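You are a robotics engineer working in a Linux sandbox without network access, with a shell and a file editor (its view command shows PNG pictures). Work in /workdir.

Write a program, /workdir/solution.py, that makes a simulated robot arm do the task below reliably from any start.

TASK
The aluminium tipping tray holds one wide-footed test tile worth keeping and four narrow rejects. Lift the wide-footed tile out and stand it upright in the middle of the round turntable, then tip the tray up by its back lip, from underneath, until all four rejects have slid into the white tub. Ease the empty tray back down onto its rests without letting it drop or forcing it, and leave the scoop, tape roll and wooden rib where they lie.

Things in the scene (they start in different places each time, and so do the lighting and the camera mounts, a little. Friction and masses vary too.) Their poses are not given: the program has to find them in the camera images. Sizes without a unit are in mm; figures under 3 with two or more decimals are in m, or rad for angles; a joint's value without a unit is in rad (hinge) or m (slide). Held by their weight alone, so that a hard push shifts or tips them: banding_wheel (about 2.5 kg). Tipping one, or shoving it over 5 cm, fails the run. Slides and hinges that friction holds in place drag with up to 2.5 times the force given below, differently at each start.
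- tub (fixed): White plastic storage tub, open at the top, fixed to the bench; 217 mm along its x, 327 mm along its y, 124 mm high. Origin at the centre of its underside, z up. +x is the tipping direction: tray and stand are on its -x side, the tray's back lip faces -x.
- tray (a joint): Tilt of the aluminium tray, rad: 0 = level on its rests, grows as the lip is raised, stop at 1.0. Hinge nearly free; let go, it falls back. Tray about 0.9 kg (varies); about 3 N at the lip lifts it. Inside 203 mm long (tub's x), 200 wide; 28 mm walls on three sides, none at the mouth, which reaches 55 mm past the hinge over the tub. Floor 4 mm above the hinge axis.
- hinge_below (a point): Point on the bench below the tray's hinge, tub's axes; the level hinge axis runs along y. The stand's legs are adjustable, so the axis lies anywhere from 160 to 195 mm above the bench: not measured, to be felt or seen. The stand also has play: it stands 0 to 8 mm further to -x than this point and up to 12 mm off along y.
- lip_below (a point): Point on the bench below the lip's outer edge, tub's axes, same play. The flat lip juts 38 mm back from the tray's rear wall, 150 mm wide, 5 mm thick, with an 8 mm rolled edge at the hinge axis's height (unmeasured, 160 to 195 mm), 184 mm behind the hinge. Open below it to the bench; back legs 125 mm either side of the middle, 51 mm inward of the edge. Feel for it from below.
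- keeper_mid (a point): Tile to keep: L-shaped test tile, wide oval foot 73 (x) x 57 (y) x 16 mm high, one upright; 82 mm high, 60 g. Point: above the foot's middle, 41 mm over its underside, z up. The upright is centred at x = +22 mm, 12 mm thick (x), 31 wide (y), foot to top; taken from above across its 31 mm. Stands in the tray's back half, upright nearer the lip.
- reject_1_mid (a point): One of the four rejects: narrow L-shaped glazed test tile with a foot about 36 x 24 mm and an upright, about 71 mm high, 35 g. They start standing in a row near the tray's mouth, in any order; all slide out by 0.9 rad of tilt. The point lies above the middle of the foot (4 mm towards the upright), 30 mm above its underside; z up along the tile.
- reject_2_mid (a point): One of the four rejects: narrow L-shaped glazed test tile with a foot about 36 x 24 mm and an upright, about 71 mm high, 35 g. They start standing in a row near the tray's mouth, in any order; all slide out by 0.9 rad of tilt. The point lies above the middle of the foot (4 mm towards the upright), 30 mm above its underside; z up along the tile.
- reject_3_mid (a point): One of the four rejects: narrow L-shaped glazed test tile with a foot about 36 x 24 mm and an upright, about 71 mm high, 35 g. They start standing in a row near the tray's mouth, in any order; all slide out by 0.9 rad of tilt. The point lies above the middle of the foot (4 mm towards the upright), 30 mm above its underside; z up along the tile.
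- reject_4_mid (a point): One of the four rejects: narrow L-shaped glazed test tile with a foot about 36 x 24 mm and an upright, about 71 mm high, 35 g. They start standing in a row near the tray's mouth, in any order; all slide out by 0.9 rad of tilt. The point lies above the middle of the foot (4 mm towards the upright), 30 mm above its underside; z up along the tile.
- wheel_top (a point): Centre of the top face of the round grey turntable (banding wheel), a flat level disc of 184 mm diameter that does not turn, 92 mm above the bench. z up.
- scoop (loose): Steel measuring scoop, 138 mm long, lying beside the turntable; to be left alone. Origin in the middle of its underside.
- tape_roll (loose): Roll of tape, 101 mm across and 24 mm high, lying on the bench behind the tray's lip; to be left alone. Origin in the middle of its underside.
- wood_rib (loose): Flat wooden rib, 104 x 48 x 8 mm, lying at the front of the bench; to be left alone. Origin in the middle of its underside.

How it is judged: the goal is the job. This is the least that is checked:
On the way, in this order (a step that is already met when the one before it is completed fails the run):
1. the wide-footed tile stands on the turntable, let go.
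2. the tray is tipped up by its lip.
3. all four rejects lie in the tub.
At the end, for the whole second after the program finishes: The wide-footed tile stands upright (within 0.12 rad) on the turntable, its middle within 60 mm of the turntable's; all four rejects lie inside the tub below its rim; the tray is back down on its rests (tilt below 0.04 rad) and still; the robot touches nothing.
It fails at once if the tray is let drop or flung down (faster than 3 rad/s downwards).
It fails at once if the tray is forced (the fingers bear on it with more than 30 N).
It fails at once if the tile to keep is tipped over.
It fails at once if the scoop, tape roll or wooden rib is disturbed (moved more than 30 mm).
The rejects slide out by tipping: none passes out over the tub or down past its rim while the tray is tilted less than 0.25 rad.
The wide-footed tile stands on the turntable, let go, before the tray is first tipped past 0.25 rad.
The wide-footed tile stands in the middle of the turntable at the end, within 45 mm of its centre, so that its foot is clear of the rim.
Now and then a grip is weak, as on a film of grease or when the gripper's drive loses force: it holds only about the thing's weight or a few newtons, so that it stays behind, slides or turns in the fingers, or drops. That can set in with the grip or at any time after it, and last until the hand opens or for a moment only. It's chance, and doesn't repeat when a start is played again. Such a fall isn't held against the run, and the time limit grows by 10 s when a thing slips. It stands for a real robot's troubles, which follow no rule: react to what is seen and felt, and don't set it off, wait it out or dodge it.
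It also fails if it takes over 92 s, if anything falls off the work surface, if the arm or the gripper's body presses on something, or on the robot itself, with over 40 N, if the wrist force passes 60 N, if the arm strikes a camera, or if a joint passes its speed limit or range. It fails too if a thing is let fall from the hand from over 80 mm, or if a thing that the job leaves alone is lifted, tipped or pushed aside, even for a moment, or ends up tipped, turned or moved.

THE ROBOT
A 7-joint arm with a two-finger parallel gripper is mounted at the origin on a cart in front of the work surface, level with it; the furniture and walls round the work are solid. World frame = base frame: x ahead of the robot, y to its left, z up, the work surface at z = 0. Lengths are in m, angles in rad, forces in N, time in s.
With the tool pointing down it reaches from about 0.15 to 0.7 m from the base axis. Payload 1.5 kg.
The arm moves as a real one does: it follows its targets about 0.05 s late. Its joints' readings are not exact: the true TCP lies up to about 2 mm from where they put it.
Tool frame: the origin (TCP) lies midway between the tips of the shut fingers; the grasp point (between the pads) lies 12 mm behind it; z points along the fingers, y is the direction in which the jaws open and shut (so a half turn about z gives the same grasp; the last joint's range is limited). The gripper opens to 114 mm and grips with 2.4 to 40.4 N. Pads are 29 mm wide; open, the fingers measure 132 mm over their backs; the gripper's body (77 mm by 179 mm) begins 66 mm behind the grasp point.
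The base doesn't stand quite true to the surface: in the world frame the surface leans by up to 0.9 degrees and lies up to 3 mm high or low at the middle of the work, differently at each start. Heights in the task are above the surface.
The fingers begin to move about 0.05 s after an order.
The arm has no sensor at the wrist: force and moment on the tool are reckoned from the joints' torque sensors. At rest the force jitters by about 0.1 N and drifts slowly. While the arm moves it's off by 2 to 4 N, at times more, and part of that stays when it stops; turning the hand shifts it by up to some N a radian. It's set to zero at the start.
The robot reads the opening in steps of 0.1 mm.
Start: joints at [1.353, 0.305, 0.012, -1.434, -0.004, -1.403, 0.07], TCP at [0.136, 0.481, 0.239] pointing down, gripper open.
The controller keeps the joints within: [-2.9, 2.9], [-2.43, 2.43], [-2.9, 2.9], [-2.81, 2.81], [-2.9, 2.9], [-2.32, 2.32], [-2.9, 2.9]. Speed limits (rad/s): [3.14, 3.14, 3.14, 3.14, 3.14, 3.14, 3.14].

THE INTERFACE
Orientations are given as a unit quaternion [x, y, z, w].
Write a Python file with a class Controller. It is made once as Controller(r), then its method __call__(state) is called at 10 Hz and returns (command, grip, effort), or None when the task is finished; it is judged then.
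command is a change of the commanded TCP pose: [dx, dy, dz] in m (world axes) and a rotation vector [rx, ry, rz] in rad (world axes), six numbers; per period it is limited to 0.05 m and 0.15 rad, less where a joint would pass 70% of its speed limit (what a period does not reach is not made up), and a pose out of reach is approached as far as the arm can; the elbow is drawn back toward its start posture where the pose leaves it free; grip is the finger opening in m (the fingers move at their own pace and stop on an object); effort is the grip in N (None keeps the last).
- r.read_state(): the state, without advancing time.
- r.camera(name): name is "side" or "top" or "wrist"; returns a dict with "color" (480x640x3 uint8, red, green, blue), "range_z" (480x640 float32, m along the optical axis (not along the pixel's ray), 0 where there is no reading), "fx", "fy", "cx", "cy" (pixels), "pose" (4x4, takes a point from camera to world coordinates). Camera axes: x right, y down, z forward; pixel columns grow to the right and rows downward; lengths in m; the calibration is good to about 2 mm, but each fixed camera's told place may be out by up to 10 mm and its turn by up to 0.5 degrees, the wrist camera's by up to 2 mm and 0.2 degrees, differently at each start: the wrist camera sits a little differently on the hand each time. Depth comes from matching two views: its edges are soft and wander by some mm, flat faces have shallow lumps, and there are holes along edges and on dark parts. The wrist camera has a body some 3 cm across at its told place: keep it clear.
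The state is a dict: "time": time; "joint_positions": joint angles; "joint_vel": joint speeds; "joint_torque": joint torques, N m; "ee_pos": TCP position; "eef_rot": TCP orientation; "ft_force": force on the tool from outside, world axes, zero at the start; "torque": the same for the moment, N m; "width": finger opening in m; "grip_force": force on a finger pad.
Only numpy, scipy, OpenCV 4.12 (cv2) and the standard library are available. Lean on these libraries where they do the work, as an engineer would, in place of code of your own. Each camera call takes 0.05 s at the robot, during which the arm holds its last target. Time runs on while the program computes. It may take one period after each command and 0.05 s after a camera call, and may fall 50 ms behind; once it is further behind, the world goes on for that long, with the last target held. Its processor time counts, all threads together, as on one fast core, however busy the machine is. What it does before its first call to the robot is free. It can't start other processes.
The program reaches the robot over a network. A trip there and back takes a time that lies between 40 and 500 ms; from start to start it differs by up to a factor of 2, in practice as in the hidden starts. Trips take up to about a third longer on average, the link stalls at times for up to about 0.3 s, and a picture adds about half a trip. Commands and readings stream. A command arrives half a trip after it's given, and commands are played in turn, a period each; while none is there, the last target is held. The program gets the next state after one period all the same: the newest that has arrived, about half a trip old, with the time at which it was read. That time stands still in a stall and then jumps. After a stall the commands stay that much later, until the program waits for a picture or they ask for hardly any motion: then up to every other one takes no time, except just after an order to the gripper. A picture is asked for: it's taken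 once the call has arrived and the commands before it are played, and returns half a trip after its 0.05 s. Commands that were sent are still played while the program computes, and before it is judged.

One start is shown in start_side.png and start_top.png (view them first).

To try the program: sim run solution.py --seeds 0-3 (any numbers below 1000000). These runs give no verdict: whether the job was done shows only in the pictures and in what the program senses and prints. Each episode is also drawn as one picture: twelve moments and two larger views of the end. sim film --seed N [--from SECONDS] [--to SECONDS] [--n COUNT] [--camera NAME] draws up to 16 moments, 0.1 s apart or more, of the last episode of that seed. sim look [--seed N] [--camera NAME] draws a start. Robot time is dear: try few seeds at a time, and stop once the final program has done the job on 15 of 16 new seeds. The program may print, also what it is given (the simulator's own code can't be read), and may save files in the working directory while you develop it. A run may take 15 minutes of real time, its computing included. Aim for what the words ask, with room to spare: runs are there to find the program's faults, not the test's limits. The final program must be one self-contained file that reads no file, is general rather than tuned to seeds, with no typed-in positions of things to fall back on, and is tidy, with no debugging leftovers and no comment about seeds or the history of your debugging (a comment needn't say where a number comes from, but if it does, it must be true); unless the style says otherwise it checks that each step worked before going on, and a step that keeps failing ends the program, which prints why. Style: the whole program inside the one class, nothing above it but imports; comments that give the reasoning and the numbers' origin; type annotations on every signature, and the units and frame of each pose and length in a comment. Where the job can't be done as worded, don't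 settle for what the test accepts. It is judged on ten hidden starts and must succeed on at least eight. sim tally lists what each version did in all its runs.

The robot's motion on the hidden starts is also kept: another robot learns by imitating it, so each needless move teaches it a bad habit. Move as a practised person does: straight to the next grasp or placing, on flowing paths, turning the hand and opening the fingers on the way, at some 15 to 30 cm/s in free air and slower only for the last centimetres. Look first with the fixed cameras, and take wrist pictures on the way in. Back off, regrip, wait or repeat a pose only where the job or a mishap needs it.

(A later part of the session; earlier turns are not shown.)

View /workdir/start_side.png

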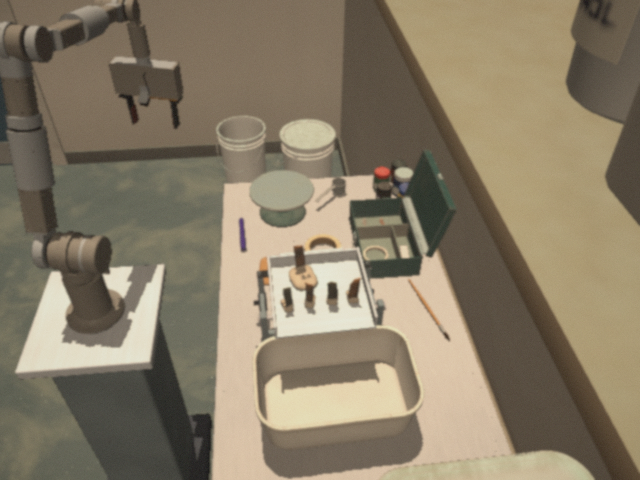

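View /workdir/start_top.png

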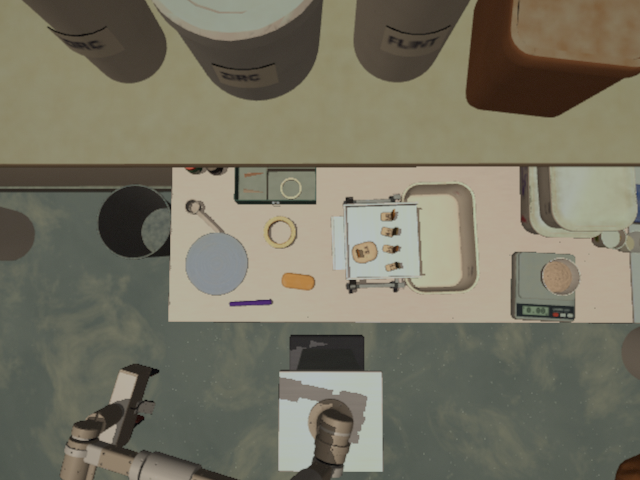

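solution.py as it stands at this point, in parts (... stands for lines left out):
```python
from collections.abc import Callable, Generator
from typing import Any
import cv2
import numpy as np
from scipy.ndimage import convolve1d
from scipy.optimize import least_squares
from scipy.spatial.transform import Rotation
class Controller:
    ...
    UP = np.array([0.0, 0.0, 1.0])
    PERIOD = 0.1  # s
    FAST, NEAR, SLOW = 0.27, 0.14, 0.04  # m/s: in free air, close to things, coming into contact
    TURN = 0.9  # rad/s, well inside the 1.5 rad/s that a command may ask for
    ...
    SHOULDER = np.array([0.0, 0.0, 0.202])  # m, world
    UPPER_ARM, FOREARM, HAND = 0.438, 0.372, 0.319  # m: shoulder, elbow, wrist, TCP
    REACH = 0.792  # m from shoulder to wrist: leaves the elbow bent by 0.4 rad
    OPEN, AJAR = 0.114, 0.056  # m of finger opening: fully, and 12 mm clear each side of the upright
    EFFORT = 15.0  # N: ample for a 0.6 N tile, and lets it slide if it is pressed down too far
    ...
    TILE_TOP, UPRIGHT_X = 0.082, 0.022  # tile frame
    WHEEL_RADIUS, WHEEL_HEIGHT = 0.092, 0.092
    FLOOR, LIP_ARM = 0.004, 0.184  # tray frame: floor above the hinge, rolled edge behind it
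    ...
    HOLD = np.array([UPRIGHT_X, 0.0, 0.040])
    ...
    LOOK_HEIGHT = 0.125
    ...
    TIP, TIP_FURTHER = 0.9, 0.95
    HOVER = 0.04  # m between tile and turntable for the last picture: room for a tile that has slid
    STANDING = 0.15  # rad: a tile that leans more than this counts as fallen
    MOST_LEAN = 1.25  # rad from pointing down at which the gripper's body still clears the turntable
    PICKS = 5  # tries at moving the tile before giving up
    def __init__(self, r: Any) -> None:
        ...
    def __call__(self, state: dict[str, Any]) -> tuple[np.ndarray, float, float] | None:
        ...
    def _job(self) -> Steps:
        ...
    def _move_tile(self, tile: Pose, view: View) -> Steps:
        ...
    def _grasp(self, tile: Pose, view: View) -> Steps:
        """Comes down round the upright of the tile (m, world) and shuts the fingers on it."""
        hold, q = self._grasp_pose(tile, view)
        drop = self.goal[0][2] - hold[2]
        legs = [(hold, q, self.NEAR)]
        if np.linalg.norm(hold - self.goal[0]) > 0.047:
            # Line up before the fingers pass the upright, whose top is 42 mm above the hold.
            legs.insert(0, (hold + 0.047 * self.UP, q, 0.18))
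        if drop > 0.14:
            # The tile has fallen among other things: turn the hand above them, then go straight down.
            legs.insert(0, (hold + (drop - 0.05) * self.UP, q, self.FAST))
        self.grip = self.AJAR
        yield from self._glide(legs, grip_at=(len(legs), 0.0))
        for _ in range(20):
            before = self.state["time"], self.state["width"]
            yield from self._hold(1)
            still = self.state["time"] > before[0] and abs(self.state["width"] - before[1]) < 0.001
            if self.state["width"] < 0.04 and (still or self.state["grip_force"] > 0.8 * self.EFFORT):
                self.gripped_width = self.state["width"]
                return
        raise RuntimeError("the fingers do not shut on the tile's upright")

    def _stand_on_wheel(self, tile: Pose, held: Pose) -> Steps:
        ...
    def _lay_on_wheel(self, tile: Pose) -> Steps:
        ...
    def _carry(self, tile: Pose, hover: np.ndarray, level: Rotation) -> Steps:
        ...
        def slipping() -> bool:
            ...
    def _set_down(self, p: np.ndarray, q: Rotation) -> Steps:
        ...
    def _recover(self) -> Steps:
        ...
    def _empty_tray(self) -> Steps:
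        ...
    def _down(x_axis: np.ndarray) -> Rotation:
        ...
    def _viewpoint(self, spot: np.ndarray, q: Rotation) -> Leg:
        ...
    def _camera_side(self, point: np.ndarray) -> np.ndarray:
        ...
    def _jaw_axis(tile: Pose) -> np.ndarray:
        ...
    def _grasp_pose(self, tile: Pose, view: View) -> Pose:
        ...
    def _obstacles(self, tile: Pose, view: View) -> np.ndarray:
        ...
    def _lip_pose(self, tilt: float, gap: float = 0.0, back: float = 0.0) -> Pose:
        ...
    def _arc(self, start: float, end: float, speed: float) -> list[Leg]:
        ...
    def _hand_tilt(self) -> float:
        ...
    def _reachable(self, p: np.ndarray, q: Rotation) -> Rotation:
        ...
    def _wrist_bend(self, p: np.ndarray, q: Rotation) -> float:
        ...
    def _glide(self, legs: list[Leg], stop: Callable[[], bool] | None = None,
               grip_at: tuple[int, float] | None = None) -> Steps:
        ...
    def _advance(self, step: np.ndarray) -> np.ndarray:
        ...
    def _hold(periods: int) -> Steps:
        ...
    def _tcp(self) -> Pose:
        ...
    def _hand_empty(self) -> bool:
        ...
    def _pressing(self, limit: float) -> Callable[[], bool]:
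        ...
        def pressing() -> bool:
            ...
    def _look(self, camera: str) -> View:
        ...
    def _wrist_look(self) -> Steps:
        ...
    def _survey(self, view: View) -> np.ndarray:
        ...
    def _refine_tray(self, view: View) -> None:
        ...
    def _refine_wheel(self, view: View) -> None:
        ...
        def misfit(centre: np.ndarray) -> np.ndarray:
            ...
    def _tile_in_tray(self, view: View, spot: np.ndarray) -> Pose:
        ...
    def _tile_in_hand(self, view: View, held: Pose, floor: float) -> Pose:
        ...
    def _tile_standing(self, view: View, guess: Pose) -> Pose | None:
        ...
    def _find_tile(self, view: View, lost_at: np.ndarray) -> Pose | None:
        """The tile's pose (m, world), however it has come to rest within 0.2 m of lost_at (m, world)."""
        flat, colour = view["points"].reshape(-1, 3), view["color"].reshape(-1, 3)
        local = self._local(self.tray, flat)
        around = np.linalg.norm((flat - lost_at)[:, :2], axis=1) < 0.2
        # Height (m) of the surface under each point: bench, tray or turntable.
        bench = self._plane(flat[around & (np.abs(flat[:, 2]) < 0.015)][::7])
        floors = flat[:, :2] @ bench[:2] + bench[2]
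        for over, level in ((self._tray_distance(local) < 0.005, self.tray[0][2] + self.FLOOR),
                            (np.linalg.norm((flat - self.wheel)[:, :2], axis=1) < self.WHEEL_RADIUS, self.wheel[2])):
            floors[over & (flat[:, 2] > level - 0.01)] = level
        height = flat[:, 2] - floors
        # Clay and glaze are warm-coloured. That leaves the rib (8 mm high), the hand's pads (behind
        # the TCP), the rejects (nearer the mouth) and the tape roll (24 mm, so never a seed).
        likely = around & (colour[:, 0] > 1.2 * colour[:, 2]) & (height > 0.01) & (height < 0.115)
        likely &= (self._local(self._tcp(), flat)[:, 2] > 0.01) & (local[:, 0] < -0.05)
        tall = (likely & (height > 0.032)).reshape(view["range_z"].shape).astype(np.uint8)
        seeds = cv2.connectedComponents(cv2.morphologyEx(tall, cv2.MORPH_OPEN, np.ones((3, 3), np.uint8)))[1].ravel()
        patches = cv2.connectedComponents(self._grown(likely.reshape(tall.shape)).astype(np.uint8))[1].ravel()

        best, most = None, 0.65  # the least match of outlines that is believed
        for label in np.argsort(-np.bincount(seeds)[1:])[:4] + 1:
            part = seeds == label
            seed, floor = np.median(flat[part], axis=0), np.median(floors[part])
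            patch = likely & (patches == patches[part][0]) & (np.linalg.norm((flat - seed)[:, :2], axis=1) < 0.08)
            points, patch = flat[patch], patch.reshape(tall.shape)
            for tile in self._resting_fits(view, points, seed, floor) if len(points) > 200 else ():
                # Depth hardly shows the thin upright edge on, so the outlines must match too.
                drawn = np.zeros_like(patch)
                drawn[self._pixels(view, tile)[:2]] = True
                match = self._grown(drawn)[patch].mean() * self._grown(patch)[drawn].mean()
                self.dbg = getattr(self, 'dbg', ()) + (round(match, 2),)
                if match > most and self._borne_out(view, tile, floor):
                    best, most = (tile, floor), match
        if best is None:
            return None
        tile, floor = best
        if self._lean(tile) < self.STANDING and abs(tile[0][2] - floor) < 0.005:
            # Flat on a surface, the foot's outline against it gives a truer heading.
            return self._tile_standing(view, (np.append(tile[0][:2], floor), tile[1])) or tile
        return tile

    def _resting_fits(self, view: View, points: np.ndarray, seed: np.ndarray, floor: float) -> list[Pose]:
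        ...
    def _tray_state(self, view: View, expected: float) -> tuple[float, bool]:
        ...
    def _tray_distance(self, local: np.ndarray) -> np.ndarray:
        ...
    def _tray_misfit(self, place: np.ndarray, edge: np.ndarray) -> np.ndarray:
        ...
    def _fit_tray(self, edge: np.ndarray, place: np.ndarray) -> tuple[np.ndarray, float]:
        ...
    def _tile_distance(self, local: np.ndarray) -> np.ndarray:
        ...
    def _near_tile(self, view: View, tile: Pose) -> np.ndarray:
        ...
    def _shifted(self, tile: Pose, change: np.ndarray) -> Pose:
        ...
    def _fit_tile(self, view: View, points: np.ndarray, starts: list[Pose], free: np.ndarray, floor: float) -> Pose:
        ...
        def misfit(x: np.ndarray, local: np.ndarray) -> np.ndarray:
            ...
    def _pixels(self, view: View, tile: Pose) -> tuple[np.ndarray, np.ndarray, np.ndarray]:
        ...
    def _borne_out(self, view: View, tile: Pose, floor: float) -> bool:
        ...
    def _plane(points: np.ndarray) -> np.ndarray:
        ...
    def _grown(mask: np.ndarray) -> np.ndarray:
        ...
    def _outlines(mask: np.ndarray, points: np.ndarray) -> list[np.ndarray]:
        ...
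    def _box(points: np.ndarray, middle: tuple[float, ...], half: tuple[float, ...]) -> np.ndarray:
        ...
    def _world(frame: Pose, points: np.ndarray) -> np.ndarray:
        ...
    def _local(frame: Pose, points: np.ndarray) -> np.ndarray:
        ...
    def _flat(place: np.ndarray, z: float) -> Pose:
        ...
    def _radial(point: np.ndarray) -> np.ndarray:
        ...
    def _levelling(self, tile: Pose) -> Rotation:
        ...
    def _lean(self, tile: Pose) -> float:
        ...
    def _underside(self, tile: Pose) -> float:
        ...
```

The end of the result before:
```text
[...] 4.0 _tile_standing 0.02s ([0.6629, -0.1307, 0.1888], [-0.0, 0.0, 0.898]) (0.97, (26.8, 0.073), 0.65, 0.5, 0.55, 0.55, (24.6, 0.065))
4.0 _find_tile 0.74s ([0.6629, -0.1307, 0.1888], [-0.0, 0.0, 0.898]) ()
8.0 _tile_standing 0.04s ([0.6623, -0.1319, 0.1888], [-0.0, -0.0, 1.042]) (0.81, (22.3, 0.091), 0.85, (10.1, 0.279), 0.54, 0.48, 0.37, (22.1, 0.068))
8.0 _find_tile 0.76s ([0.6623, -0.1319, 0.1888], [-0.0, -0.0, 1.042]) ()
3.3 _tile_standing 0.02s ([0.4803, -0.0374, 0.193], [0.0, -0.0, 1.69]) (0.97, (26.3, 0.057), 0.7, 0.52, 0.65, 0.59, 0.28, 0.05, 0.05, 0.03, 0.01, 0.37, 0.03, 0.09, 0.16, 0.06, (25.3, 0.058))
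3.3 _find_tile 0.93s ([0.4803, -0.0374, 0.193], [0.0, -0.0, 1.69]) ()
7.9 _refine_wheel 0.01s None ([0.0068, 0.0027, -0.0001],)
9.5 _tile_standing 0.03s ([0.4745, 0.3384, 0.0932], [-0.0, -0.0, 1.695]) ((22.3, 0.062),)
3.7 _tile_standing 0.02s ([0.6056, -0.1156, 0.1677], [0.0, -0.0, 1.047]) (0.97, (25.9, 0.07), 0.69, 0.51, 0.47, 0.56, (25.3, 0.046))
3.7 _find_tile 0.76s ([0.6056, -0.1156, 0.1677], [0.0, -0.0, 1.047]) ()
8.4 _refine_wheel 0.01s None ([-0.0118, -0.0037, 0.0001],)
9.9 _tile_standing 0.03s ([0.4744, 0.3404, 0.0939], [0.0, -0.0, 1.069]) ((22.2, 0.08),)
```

```bash
cd /workdir; python3 - <<'E'
exec(open('ed.py').read())
rep("None, 0.65","None, 0.8")
between("        for _ in range(20):\n            before","        raise RuntimeError(\"the fingers do not",'''        since, width = self.state["time"], self.state["width"]
        for _ in range(25):
            yield from self._hold(1)
            if abs(self.state["width"] - width) > 0.0005:
                since, width = self.state["time"], self.state["width"]
            # Shut means the full force, or, in a weak grip, fingers that have stopped moving.
            if width < 0.04 and (self.state["grip_force"] > 0.8 * self.EFFORT or self.state["time"] > since + 0.15):
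                self.gripped_width = width
                return
''')
s="".join(l for l in s.splitlines(True) if "self.dbg" not in l)
save()
E
cat >> inj.py <<'E'
if MODE=='weak':
    Dev2=Controller
    class Controller(Dev2):
        n=0
        def __call__(self,s):
            out=super().__call__(s)
            if out is None: return out
            if self.n<2 and s['grip_force']>10: self.n+=1
            elif self.n==2:
                if out[1]>0.01: self.n=3
                else: return out[0],out[1],2.4
            return out
E
mk(){ (cat solution.py devtail.py; echo "MODE='$1';YD=$2"; cat inj.py) > $3; }; mk weak 0 dev_w.py; sim run dev_w.py --seeds 10 | cut -c1-200; cat solution.py devtail.py > dev.py; sim run dev.py --seeds 11-16 | grep -v -E "_survey|_refine_tray|_grasp_pose|drawn"| cut -c1-160; cat solution.py
```

```text
seed 10: ran (22.06 s, 0.41 s of it while the program computed)
  peaks (forces smoothed over 0.04 s; joint_speed as a share of its limit): {'wrist_N': 6.82, 'joint_speed': 0.39}
  printed:
    0.2 _survey 0.06s [0.6555, -0.1255, 0.1855] ()
    3.9 _refine_tray 0.02s None ()
    3.9 _tile_in_tray 0.06s ([0.6553, -0.1259, 0.187], [0.0, 0.0, 1.259]) ()
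    3.9 _grasp_pose 0.00s ([0.662, -0.1049, 0.227], [2.539, 1.85, 0.0]) ()
    The grip is weak: setting the tile back to take it again.
    6.3 _tile_in_hand 0.08s ([0.6399, -0.1064, 0.2427], [-0.064, 0.102, 1.261]) ()
    8.1 _tile_standing 0.03s ([0.6612, -0.1221, 0.187], [-0.0, 0.0, 1.207]) ()
    8.1 _grasp_pose 0.00s ([0.669, -0.1016, 0.227], [2.587, 1.782, 0.0]) ()
    11.8 _refine_wheel 0.01s None ([-0.0052, -0.0022, -0.0014],)
    11.8 _tile_in_hand 0.09s ([0.4823, 0.3423, 0.1367], [0.004, 0.002, 1.203]) ()
    13.5 _tile_standing 0.02s ([0.4765, 0.3384, 0.0951], [0.0, 0.0, 1.225]) ()
    18.0 _tray_state 0.05s (0.9368, False) ()
    20.6 _tray_state 0.05s (0.0114, False) ()
    Done: the tile stands on the turntable, and the tray is empty and back on its rests.
    /workdir/data/r_1799215919.187_2045.pkl
seed 10 drawn, picture: /workdir/pics/film_20_10.png
1 run
seed 11: ran (18.17 s, 0.37 s of it while the program computed)
  peaks (forces smoothed over 0.04 s; joint_speed as a share of its limit): {'wrist_N': 11.17, 'joint_speed': 0.24}
  printed:
    3.6 _tile_in_tray 0.06s ([0.6046, -0.0931, 0.1642], [0.0, 0.0, 1.282]) ()
    8.0 _refine_wheel 0.00s None ([0.0084, 0.0017, -0.0004],)
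    8.0 _tile_in_hand 0.08s ([0.47, 0.3389, 0.1279], [0.001, -0.004, 1.282]) ()
    9.6 _tile_standing 0.03s ([0.4779, 0.3381, 0.0875], [0.0, 0.0, 1.383]) ()
    14.0 _tray_state 0.05s (0.8689, False) ()
    16.8 _tray_state 0.03s (0.0148, False) ()
    Done: the tile stands on the turntable, and the tray is empty and back on its rests.
    /workdir/data/r_1799215947.759_2070.pkl
seed 12: ran (17.64 s, 0.37 s of it while the program computed)
  peaks (forces smoothed over 0.04 s; joint_speed as a share of its limit): {'wrist_N': 6.73, 'joint_speed': 0.28}
  printed:
    3.6 _tile_in_tray 0.05s ([0.6042, -0.0402, 0.1895], [0.0, 0.0, 1.355]) ()
    7.6 _refine_wheel 0.01s None ([0.0015, -0.0049, -0.0001],)
    7.6 _tile_in_hand 0.09s ([0.476, 0.3474, 0.1312], [0.001, -0.002, 1.35]) ()
    9.2 _tile_standing 0.02s ([0.4768, 0.3413, 0.091], [0.0, -0.0, 1.308]) ()
    13.6 _tray_state 0.04s (0.9057, False) ()
    16.2 _tray_state 0.05s (-0.0167, False) ()
    Done: the tile stands on the turntable, and the tray is empty and back on its rests.
    /workdir/data/r_1799215943.647_2071.pkl
seed 13: ran (17.91 s, 0.28 s of it while the program computed)
  peaks (forces smoothed over 0.04 s; joint_speed as a share of its limit): {'wrist_N': 6.56, 'joint_speed': 0.38}
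  printed:
    3.6 _tile_in_tray 0.06s ([0.6659, -0.0538, 0.1852], [0.0, 0.0, 1.649]) ()
    7.8 _refine_wheel 0.00s None ([-0.004, -0.0004, -0.0013],)
    7.8 _tile_in_hand 0.08s ([0.4856, 0.3434, 0.1371], [-0.001, -0.002, 1.647]) ()
    9.3 _tile_standing 0.03s ([0.4815, 0.3404, 0.0947], [-0.0, -0.0, 1.621]) ()
    13.9 _tray_state 0.03s (0.9239, False) ()
    16.5 _tray_state 0.03s (0.0155, False) ()
    Done: the tile stands on the turntable, and the tray is empty and back on its rests.
    /workdir/data/r_1799215945.458_2072.pkl
seed 14: ran (17.89 s, 0.36 s of it while the program computed)
  peaks (forces smoothed over 0.04 s; joint_speed as a share of its limit): {'wrist_N': 6.07, 'joint_speed': 0.26}
  printed:
    3.5 _tile_in_tray 0.06s ([0.5606, -0.0972, 0.1904], [0.0, 0.0, 1.307]) ()
    7.8 _refine_wheel 0.01s None ([0.0065, -0.0032, -0.0009],)
    7.8 _tile_in_hand 0.09s ([0.471, 0.3435, 0.1308], [-0.0, -0.003, 1.31]) ()
    9.3 _tile_standing 0.02s ([0.4771, 0.3396, 0.0895], [-0.0, 0.0, 1.246]) ()
    13.7 _tray_state 0.04s (0.8987, False) ()
    16.5 _tray_state 0.03s (-0.0126, False) ()
    Done: the tile stands on the turntable, and the tray is empty and back on its rests.
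    /workdir/data/r_1799215945.551_2073.pkl
seed 15: ran (18.27 s, 0.28 s of it while the program computed)
  peaks (forces smoothed over 0.04 s; joint_speed as a share of its limit): {'wrist_N': 6.51, 'joint_speed': 0.37}
  printed:
    3.6 _tile_in_tray 0.05s ([0.6483, -0.0644, 0.1866], [0.0, 0.0, 1.59]) ()
    8.0 _refine_wheel 0.01s None ([-0.0009, -0.0016, 0.0003],)
    8.0 _tile_in_hand 0.10s ([0.478, 0.3414, 0.132], [-0.004, -0.003, 1.591]) ()
    9.8 _tile_standing 0.03s ([0.4733, 0.3395, 0.0937], [0.0, -0.0, 1.567]) ()
    14.3 _tray_state 0.03s (0.9167, False) ()
    16.9 _tray_state 0.03s (0.0086, False) ()
    Done: the tile stands on the turntable, and the tray is empty and back on its rests.
    /workdir/data/r_1799215969.995_2102.pkl
seed 16: ran (17.79 s, 0.23 s of it while the program computed)
  peaks (forces smoothed over 0.04 s; joint_speed as a share of its limit): {'wrist_N': 6.32, 'joint_speed': 0.51}
  printed:
    3.6 _tile_in_tray 0.06s ([0.5997, -0.0903, 0.1991], [0.0, 0.0, 1.574]) ()
    7.8 _refine_wheel 0.01s None ([0.0012, -0.0028, -0.0005],)
    7.8 _tile_in_hand 0.10s ([0.478, 0.3443, 0.135], [-0.001, -0.003, 1.573]) ()
    9.4 _tile_standing 0.03s ([0.4785, 0.3389, 0.0944], [0.0, 0.0, 1.494]) ()
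    13.8 _tray_state 0.04s (0.9136, False) ()
    16.4 _tray_state 0.03s (-0.0162, False) ()
    Done: the tile stands on the turntable, and the tray is empty and back on its rests.
    /workdir/data/r_1799215969.068_2110.pkl
6 run
from collections.abc import Callable, Generator
from typing import Any

import cv2
import numpy as np
from scipy.ndimage import convolve1d
from scipy.optimize import least_squares
from scipy.spatial.transform import Rotation


class Controller:
    """Stands the wide-footed tile on the turntable, then tips the rejects into the tub.

    The overhead camera gives the layout, and a wrist picture on the way in to each grasp and
    placing gives the last millimetres. The tray is tipped by the shut fingers, slid under the
    lip and carried round the hinge. The job is a generator that yields one command a period.

    Lengths are in m, angles in rad, forces in N, times in s. Points and poses are in the world
    frame unless a comment names one of these:
      tray frame: origin in the middle of the hinge axis, x towards the tub, z up;
      tile frame: origin in the middle of the foot's underside, x towards the upright, z up it;
      tool frame: origin at the TCP, z along the fingers, y along the jaws, wrist camera on +x.
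    """

    Pose = tuple[np.ndarray, Rotation]  # position (m) and orientation
    Leg = tuple[np.ndarray, Rotation, float]  # TCP waypoint (m, world) and speed towards it (m/s)
    View = dict[str, Any]  # a camera picture, with "points": each pixel's place (m, world) or NaN
    Steps = Generator[np.ndarray, None, Any]  # yields commands (m and rad, world axes)

    UP = np.array([0.0, 0.0, 1.0])
    PERIOD = 0.1  # s
    FAST, NEAR, SLOW = 0.27, 0.14, 0.04  # m/s: in free air, close to things, coming into contact
    TURN = 0.9  # rad/s, well inside the 1.5 rad/s that a command may ask for

    # The arm, fitted to its joint and TCP readings.
    SHOULDER = np.array([0.0, 0.0, 0.202])  # m, world
    UPPER_ARM, FOREARM, HAND = 0.438, 0.372, 0.319  # m: shoulder, elbow, wrist, TCP
    REACH = 0.792  # m from shoulder to wrist: leaves the elbow bent by 0.4 rad
    OPEN, AJAR = 0.114, 0.056  # m of finger opening: fully, and 12 mm clear each side of the upright
    EFFORT = 15.0  # N: ample for a 0.6 N tile, and lets it slide if it is pressed down too far

    # Sizes from the task (m).
    TILE_TOP, UPRIGHT_X = 0.082, 0.022  # tile frame
    WHEEL_RADIUS, WHEEL_HEIGHT = 0.092, 0.092
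    FLOOR, LIP_ARM = 0.004, 0.184  # tray frame: floor above the hinge, rolled edge behind it

    # TCP in the tile frame (m): deep on the upright, yet 12 mm over the tray's 28 mm walls.
    HOLD = np.array([UPRIGHT_X, 0.0, 0.040])
    # TCP above the tile's base for a wrist picture (m): the fingertips clear the upright by 40 mm.
    LOOK_HEIGHT = 0.125
    # Tilts (rad). All rejects are out by 0.9 and the stop is at 1.0: aim at the first, go
    # halfway to the second only if something is seen to have stayed.
    TIP, TIP_FURTHER = 0.9, 0.95
    HOVER = 0.04  # m between tile and turntable for the last picture: room for a tile that has slid
    STANDING = 0.15  # rad: a tile that leans more than this counts as fallen
    MOST_LEAN = 1.25  # rad from pointing down at which the gripper's body still clears the turntable
    PICKS = 5  # tries at moving the tile before giving up

    def __init__(self, r: Any) -> None:
        # Points 3 mm or more inside the tile (m, tile frame): no camera may see through them.
        grid = np.mgrid[-0.036:0.037:0.003, -0.027:0.028:0.003, 0.0:0.082:0.003].reshape(3, -1).T
        self.tile_core = grid[self._tile_distance(grid) < -0.003]
        self.robot = r
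        self.state = r.read_state()
        self.goal = self._tcp()  # commanded TCP pose (m, world)
        self.grip = self.OPEN  # commanded opening (m)
        self.gripped_width = 0.0  # opening (m) at which the fingers last came to rest on the tile
        self.tray: Controller.Pose  # the level tray's frame (m, world), once seen
        self.wheel: np.ndarray  # middle of the turntable's top (m, world), once seen
        self.steps = self._job()

    def __call__(self, state: dict[str, Any]) -> tuple[np.ndarray, float, float] | None:
        self.state = state
        try:
            return next(self.steps), self.grip, self.EFFORT
        except StopIteration:
            return None
        except RuntimeError as why:
            print(f"Stopped: {why}.")
            return None

    # ---------------------------------------------------------------- the job

    def _job(self) -> Steps:
        spot = self._survey(self._look("top"))
        # The hand arrives square to the tray with its camera on the lip's side, which is about
        # how it starts out and how it will tip the tray.
        yield from self._glide([self._viewpoint(spot, self._down(self.tray[1].apply([-1.0, 0.0, 0.0])))])
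        view = yield from self._wrist_look()
        self._refine_tray(view)
        yield from self._move_tile(self._tile_in_tray(view, spot), view)
        yield from self._empty_tray()
        print("Done: the tile stands on the turntable, and the tray is empty and back on its rests.")

    def _move_tile(self, tile: Pose, view: View) -> Steps:
        """Takes the tile (m, world; seen in view) to the turntable, picking it up anew after a slip."""
        for _ in range(self.PICKS):
            yield from self._grasp(tile, view)
            tcp = self._tcp()
            held = self._local(tcp, tile[0]), tcp[1].inv() * tile[1]  # m, tool frame
            if held[1].apply(self.UP)[2] < -np.cos(self.MOST_LEAN):
                found = yield from self._stand_on_wheel(tile, held)
            else:
                found = yield from self._lay_on_wheel(tile)
            if found is None:
                print("The tile is not standing where it should: looking for it.")
                found = yield from self._recover()
            tile, view = found
            # Half the 45 mm and of the 0.12 rad allowed; the rest is left for measuring error.
            if np.linalg.norm(tile[0] - self.wheel) < 0.022 and self._lean(tile) < 0.06:
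                return
        raise RuntimeError(f"the tile is not standing on the turntable after {self.PICKS} tries")

    def _grasp(self, tile: Pose, view: View) -> Steps:
        """Comes down round the upright of the tile (m, world) and shuts the fingers on it."""
        hold, q = self._grasp_pose(tile, view)
        drop = self.goal[0][2] - hold[2]
        legs = [(hold, q, self.NEAR)]
        if np.linalg.norm(hold - self.goal[0]) > 0.047:
            # Line up before the fingers pass the upright, whose top is 42 mm above the hold.
            legs.insert(0, (hold + 0.047 * self.UP, q, 0.18))
        if drop > 0.14:
            # The tile has fallen among other things: turn the hand above them, then go straight down.
            legs.insert(0, (hold + (drop - 0.05) * self.UP, q, self.FAST))
        self.grip = self.AJAR
        yield from self._glide(legs, grip_at=(len(legs), 0.0))
        since, width = self.state["time"], self.state["width"]
        for _ in range(25):
            yield from self._hold(1)
            if abs(self.state["width"] - width) > 0.0005:
                since, width = self.state["time"], self.state["width"]
            # Shut means the full force, or, in a weak grip, fingers that have stopped moving.
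            if width < 0.04 and (self.state["grip_force"] > 0.8 * self.EFFORT or self.state["time"] > since + 0.15):
                self.gripped_width = width
                return
        raise RuntimeError("the fingers do not shut on the tile's upright")

    def _stand_on_wheel(self, tile: Pose, held: Pose) -> Steps:
        """Stands the gripped tile (m, world; held: the same in the tool frame) on the turntable, or
        back in its place if the grip fails at once. Returns its pose and view if it is seen to stand."""
        q = self._levelling(tile) * self.goal[1]
        if self._lean(tile) > self.STANDING:
            # A fallen tile is righted on the way, the hand coming round to its usual heading.
            q = self._down(self._camera_side(self.wheel)) * self._down(q.apply([1.0, 0.0, 0.0])).inv() * q
        arrived = yield from self._carry(tile, self.wheel + self.HOVER * self.UP - q.apply(held[0]), q)
        view = None if self._hand_empty() else (yield from self._wrist_look())
        if self._hand_empty():
            return None
        if arrived:
            self._refine_wheel(view)
        else:
            print("The grip is weak: setting the tile back to take it again.")
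        base = self.wheel if arrived else tile[0]
        tile = self._tile_in_hand(view, held, base[2])
        level = self._levelling(tile)
        yield from self._set_down(base + level.apply(self.goal[0] - tile[0]), level * self.goal[1])
        view = yield from self._wrist_look()
        seen = self._tile_standing(view, (base, level * tile[1]))
        return None if seen is None else (seen, view)

    def _lay_on_wheel(self, tile: Pose) -> Steps:
        """Moves a fallen tile (m, world), gripped where the hand had no room to lean, to the open
        turntable as it lies, the jaws square to the tray. It is taken again from there."""
        p, q = self.goal
        q = self._down(self._camera_side(self.wheel)) * self._down(q.apply([1.0, 0.0, 0.0])).inv() * q
        p = self.wheel + (p[2] - self._underside(tile) + 0.002) * self.UP
        if (yield from self._carry(tile, p + self.HOVER * self.UP, q)):
            yield from self._set_down(p, q)

    def _carry(self, tile: Pose, hover: np.ndarray, level: Rotation) -> Steps:
        """Carries the tile from where it is (m, world) until the TCP's pose is hover (m, world), level.
< truncated lines 259-644 >
...ude() > 0.08
        return tile if moved and self._borne_out(view, tile, floor) else gripped

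    def _tile_standing(self, view: View, guess: Pose) -> Pose | None:
        """The tile's pose (m, world), if a wrist view shows it upright at about guess (m, world)."""
        floor = guess[0][2]
        start = guess[0], self._levelling(guess) * guess[1]
        tile = self._fit_tile(view, self._near_tile(view, start), [start], np.eye(6)[[0, 1, 5]], floor)
        return tile if self._borne_out(view, tile, floor) else None

    def _find_tile(self, view: View, lost_at: np.ndarray) -> Pose | None:
        """The tile's pose (m, world), however it has come to rest within 0.2 m of lost_at (m, world)."""
        flat, colour = view["points"].reshape(-1, 3), view["color"].reshape(-1, 3)
        local = self._local(self.tray, flat)
        around = np.linalg.norm((flat - lost_at)[:, :2], axis=1) < 0.2
        # Height (m) of the surface under each point: bench, tray or turntable.
        bench = self._plane(flat[around & (np.abs(flat[:, 2]) < 0.015)][::7])
        floors = flat[:, :2] @ bench[:2] + bench[2]
        for over, level in ((self._tray_distance(local) < 0.005, self.tray[0][2] + self.FLOOR),
                            (np.linalg.norm((flat - self.wheel)[:, :2], axis=1) < self.WHEEL_RADIUS, self.wheel[2])):
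            floors[over & (flat[:, 2] > level - 0.01)] = level
        height = flat[:, 2] - floors
        # Clay and glaze are warm-coloured. That leaves the rib (8 mm high), the hand's pads (behind
        # the TCP), the rejects (nearer the mouth) and the tape roll (24 mm, so never a seed).
        likely = around & (colour[:, 0] > 1.2 * colour[:, 2]) & (height > 0.01) & (height < 0.115)
        likely &= (self._local(self._tcp(), flat)[:, 2] > 0.01) & (local[:, 0] < -0.05)
        tall = (likely & (height > 0.032)).reshape(view["range_z"].shape).astype(np.uint8)
        seeds = cv2.connectedComponents(cv2.morphologyEx(tall, cv2.MORPH_OPEN, np.ones((3, 3), np.uint8)))[1].ravel()
        patches = cv2.connectedComponents(self._grown(likely.reshape(tall.shape)).astype(np.uint8))[1].ravel()

        best, most = None, 0.8  # the least match of outlines that is believed
        for label in np.argsort(-np.bincount(seeds)[1:])[:4] + 1:
            part = seeds == label
            seed, floor = np.median(flat[part], axis=0), np.median(floors[part])
            patch = likely & (patches == patches[part][0]) & (np.linalg.norm((flat - seed)[:, :2], axis=1) < 0.08)
            points, patch = flat[patch], patch.reshape(tall.shape)
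            for tile in self._resting_fits(view, points, seed, floor) if len(points) > 200 else ():
                # Depth hardly shows the thin upright edge on, so the outlines must match too.
                drawn = np.zeros_like(patch)
                drawn[self._pixels(view, tile)[:2]] = True
                match = self._grown(drawn)[patch].mean() * self._grown(patch)[drawn].mean()
                if match > most and self._borne_out(view, tile, floor):
                    best, most = (tile, floor), match
        if best is None:
            return None
        tile, floor = best
        if self._lean(tile) < self.STANDING and abs(tile[0][2] - floor) < 0.005:
            # Flat on a surface, the foot's outline against it gives a truer heading.
            return self._tile_standing(view, (np.append(tile[0][:2], floor), tile[1])) or tile
        return tile

    def _resting_fits(self, view: View, points: np.ndarray, seed: np.ndarray, floor: float) -> list[Pose]:
        """For each way the tile can rest on a surface at height floor (m), the pose (m, world) that
        best fits points (m, world), starting with its tall part at seed (m, world)."""
        fits = []
        # Upright, on its back, on its face and on either side: the tilts follow from its sizes.
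        for rest in Rotation.from_rotvec([[0, 0, 0], [0, 1.7, 0], [0, -2.24, 0], [1.77, 0, 0], [-1.77, 0, 0]]):
            starts = []
            for heading in np.arange(0.0, 2 * np.pi, np.pi / 8):
                q = Rotation.from_rotvec(heading * self.UP) * rest
                core, lowest = q.apply(self.tile_core), self._underside((np.zeros(3), q))
                top = core[core[:, 2] > lowest + 0.032].mean(axis=0)
                starts.append((np.append(seed[:2] - top[:2], floor - lowest), q))
            # Lying, it can only slide and turn on the surface; upright, it may stand on something.
            free = np.kron(np.eye(2), rest.as_matrix())[[0, 1, 5]] if rest.magnitude() else np.eye(6)
            fits.append(self._fit_tile(view, points[::max(1, len(points) // 250)], starts, free, floor))
        return fits

    def _tray_state(self, view: View, expected: float) -> tuple[float, bool]:
        """The tray's tilt (rad; NaN if it is nowhere near the expected one), and whether a tile is in it."""
        frame = self.tray[0], self.tray[1] * Rotation.from_rotvec([0.0, expected, 0.0])
        local, colour = self._local(frame, view["points"].reshape(-1, 3)), view["color"].reshape(-1, 3)
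        inside = self._box(local, (-0.05, 0.0, 0.02), (0.095, 0.125, 0.06)) < 0  # m, tilted tray's frame
        local, colour = local[inside], colour[inside].astype(float)
        middle = self._box(local, (-0.05, 0.0, 0.0), (0.075, 0.07, 0.035)) < 0
        plane = self._plane(local[middle]) if middle.sum() > 1000 else np.zeros(3)
        height = local[:, 2] - local[:, :2] @ plane[:2] - plane[2]
        if np.sum(np.abs(height[middle]) < 0.004) < 1000:  # the floor's middle fills about 3000 pixels
            return np.nan, False
        # Between the walls, whose middle is taken from this picture, a tile stands out from the
        # depth's 5 mm lumps and is warmer in colour than the bare aluminium.
        across = local[:, 1] - np.percentile(local[np.abs(height) < 0.004, 1], [2, 98]).mean()
        warmth = (colour[:, 0] - colour[:, 2]) / (colour.sum(axis=1) + 30.0)
        clay = (np.abs(across) < 0.088) & (local[:, 0] > -0.12) & (height > 0.007) & (warmth > np.median(warmth) + 0.04)
        return expected - float(np.arctan(plane[0])), bool(clay.sum() > 25)

    # ---------------------------------------------------------------- fitting shapes

    def _tray_distance(self, local: np.ndarray) -> np.ndarray:
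        """Signed distance (m) of points (m, tray frame) from the outline of pan and lip, in plan."""
        pan = self._box(local[:, :2], (-0.0475, 0.0), (0.1025, 0.102))
        return np.minimum(pan, self._box(local[:, :2], (-0.094, 0.0), (0.094, 0.075)))

    def _tray_misfit(self, place: np.ndarray, edge: np.ndarray) -> np.ndarray:
        """Distances (m) of edge points (m, world) from the tray's outline at place (x, y, heading)."""
        return self._tray_distance(self._local(self._flat(place, 0.0), edge))

    def _fit_tray(self, edge: np.ndarray, place: np.ndarray) -> tuple[np.ndarray, float]:
        """The place (x, y in m, heading in rad, world) that best fits edge, and the median misfit (m)."""
        for scale in (0.008, 0.002):  # m: first pulled in from afar, then deaf to the stand's parts
            fit = least_squares(self._tray_misfit, place, args=(edge,), loss="cauchy", f_scale=scale,
                                x_scale=[1.0, 1.0, 8.0], ftol=1e-4, max_nfev=25)
            place = fit.x
        return place, float(np.median(np.abs(fit.fun)))

    def _tile_distance(self, local: np.ndarray) -> np.ndarray:
        """Signed distance (m) of points (m, tile frame) from the tile's surface.

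        The sizes are the task's, but in depth pictures most of the foot's top is 13 mm high.
        """
        oval = self._box(local[:, :2], (0.0, 0.0), (0.0115, 0.0035)) - 0.025
        section = np.column_stack([np.maximum(oval + 0.02, 0.0), local[:, 2]])
        foot = self._box(section, (0.0, 0.0065), (0.016, 0.0025)) - 0.004  # edges rounded by 4 mm
        return np.minimum(foot, self._box(local, (self.UPRIGHT_X, 0.0, 0.041), (0.006, 0.0155, 0.041)))

    def _near_tile(self, view: View, tile: Pose) -> np.ndarray:
        """A wrist view's points (m, world) round the tile (m, world), without those on the fingers."""
        points = view["points"][::3, ::3].reshape(-1, 3)
        points = points[self._box(self._local(tile, points), (0.0, 0.0, 0.02), (0.06, 0.042, 0.07)) < 0]
        tool = self._local(self._tcp(), points)
        return points[(tool[:, 2] > 0.006) | (np.abs(tool[:, 1]) < self.state["width"] / 2 - 0.004)]

    def _shifted(self, tile: Pose, change: np.ndarray) -> Pose:
        """tile (m, world) after a shift (m) and a turn (rad) in its own axes, about the place it is held."""
        q = tile[1] * Rotation.from_rotvec(change[3:])
        return self._world(tile, self.HOLD + change[:3]) - q.apply(self.HOLD), q

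    def _fit_tile(self, view: View, points: np.ndarray, starts: list[Pose], free: np.ndarray, floor: float) -> Pose:
        """The tile's pose (m, world) that puts a view's points (m, world) on it or on the surface at
        height floor (m). The two likeliest starts are refined; the rows of free are the
        directions it may move in, as shift and turn in the tile's axes.
        """
        above = np.abs(points[:, 2] - floor)
        # A point cannot lie on a far side: 6 mm nearer the camera it must be outside the tile.
        sight = view["pose"][:3, 3] - points
        probes = np.vstack([points, points + 0.006 * sight / np.linalg.norm(sight, axis=1, keepdims=True)])

        def misfit(x: np.ndarray, local: np.ndarray) -> np.ndarray:
            change = x @ free
            moved = (local - self.HOLD - change[:3]) @ cv2.Rodrigues(change[3:])[0] + self.HOLD
            at, nearer = self._tile_distance(moved).reshape(2, -1)
            return np.where(nearer < -np.abs(at), nearer, np.minimum(at, above))

        if len(points) < 30:
            return starts[0]
        zero, clouds = np.zeros(len(free)), [self._local(start, probes) for start in starts]
        likeliest = np.argsort([np.abs(misfit(zero, cloud)).clip(0.0, 0.01).mean() for cloud in clouds])[:2]
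        fits = [least_squares(misfit, zero, args=(clouds[i],), loss="cauchy", f_scale=0.002,
                              x_scale=free ** 2 @ [0.01, 0.01, 0.01, 0.3, 0.3, 0.3], ftol=1e-3, max_nfev=20)
                for i in likeliest]
        best = np.argmin([fit.cost for fit in fits])
        return self._shifted(starts[likeliest[best]], fits[best].x @ free)

    def _pixels(self, view: View, tile: Pose) -> tuple[np.ndarray, np.ndarray, np.ndarray]:
        """Rows, columns and depths (m) in a view of the core points of the tile (m, world)."""
        camera = view["pose"][:3, 3], Rotation.from_matrix(view["pose"][:3, :3])
        x, y, z = self._local(camera, self._world(tile, self.tile_core)).T
        rows = np.rint(view["fy"] * y / z + view["cy"]).astype(int).clip(0, view["range_z"].shape[0] - 1)
        columns = np.rint(view["fx"] * x / z + view["cx"]).astype(int).clip(0, view["range_z"].shape[1] - 1)
        return rows, columns, z

    def _borne_out(self, view: View, tile: Pose, floor: float) -> bool:
        """Whether a wrist view bears out the tile (m, world) over a surface at height floor (m):
        4 cm2 of it must be seen, and no more than a fifth seen through (soft edges make up to 15%)."""
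        rows, columns, z = self._pixels(view, tile)
        through = np.mean(view["range_z"][rows, columns] > 1.025 * z)
        points = view["points"][rows.min():rows.max() + 1:2, columns.min():columns.max() + 1:2].reshape(-1, 3)
        on_tile = np.abs(self._tile_distance(self._local(tile, points[points[:, 2] > floor + 0.006]))) < 0.003
        area = float(on_tile.sum() * (2 * z.mean() / view["fx"]) ** 2)
        return bool(area > 4e-4 and through < 0.2)

    @staticmethod
    def _plane(points: np.ndarray) -> np.ndarray:
        """(a, b, c) of the nearly level plane z = a x + b y + c that most points (m, any frame) lie on."""
        if len(points) < 100:
            raise RuntimeError("a surface is missing from where it was expected in a picture")
        basis = np.column_stack([points[:, :2], np.ones(len(points))])
        plane = np.array([0.0, 0.0, np.median(points[:, 2])])
        for band in (0.012, 0.006, 0.004, 0.003):
            near = np.abs(basis @ plane - points[:, 2]) < band
            plane = np.linalg.lstsq(basis[near], points[near, 2], rcond=None)[0]
        return plane

    @staticmethod
    def _grown(mask: np.ndarray) -> np.ndarray:
        """A picture's mask, grown by 3 pixels."""
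        return cv2.dilate(mask.astype(np.uint8), None, iterations=3) > 0

    @staticmethod
    def _outlines(mask: np.ndarray, points: np.ndarray) -> list[np.ndarray]:
        """The points (m, world) along the outline of each sizeable patch in a picture's mask."""
        mask = cv2.morphologyEx(mask.astype(np.uint8), cv2.MORPH_OPEN, np.ones((3, 3), np.uint8))
        contours = cv2.findContours(mask, cv2.RETR_EXTERNAL, cv2.CHAIN_APPROX_NONE)[0]
        return [points[c[:, 0, 1], c[:, 0, 0]] for c in contours if len(c) > 80]

    # ---------------------------------------------------------------- geometry

    @staticmethod
    def _box(points: np.ndarray, middle: tuple[float, ...], half: tuple[float, ...]) -> np.ndarray:
        """Signed distance (m) of points from a box with that middle and half sizes (m, their frame)."""
        beyond = np.abs(points - middle) - half
        return np.linalg.norm(np.maximum(beyond, 0.0), axis=1) + np.minimum(beyond.max(axis=1), 0.0)

    @staticmethod
    def _world(frame: Pose, points: np.ndarray) -> np.ndarray:
        """points (m, in frame) in the world."""
        return frame[0] + frame[1].apply(points)

    @staticmethod
    def _local(frame: Pose, points: np.ndarray) -> np.ndarray:
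        """points (m, world) in frame."""
        return (points - frame[0]) @ frame[1].as_matrix()

    @staticmethod
    def _flat(place: np.ndarray, z: float) -> Pose:
        """The level pose at place (x, y in m, heading in rad) and height z (m), in the world."""
        return np.append(place[:2], z), Rotation.from_rotvec([0.0, 0.0, place[2]])

    @staticmethod
    def _radial(point: np.ndarray) -> np.ndarray:
        """The level unit vector from the base axis towards point (m, world)."""
        return np.append(point[:2] / np.linalg.norm(point[:2]), 0.0)

    def _levelling(self, tile: Pose) -> Rotation:
        """The least turn (world axes) that stands the tile upright."""
        return Rotation.align_vectors(self.UP, tile[1].apply(self.UP))[0]

    def _lean(self, tile: Pose) -> float:
        """The tile's angle from upright (rad)."""
        return float(self._levelling(tile).magnitude())

    def _underside(self, tile: Pose) -> float:
        """The height (m, world) of the tile's lowest point."""
        return float(self._world(tile, self.tile_core)[:, 2].min()) - 0.003
```

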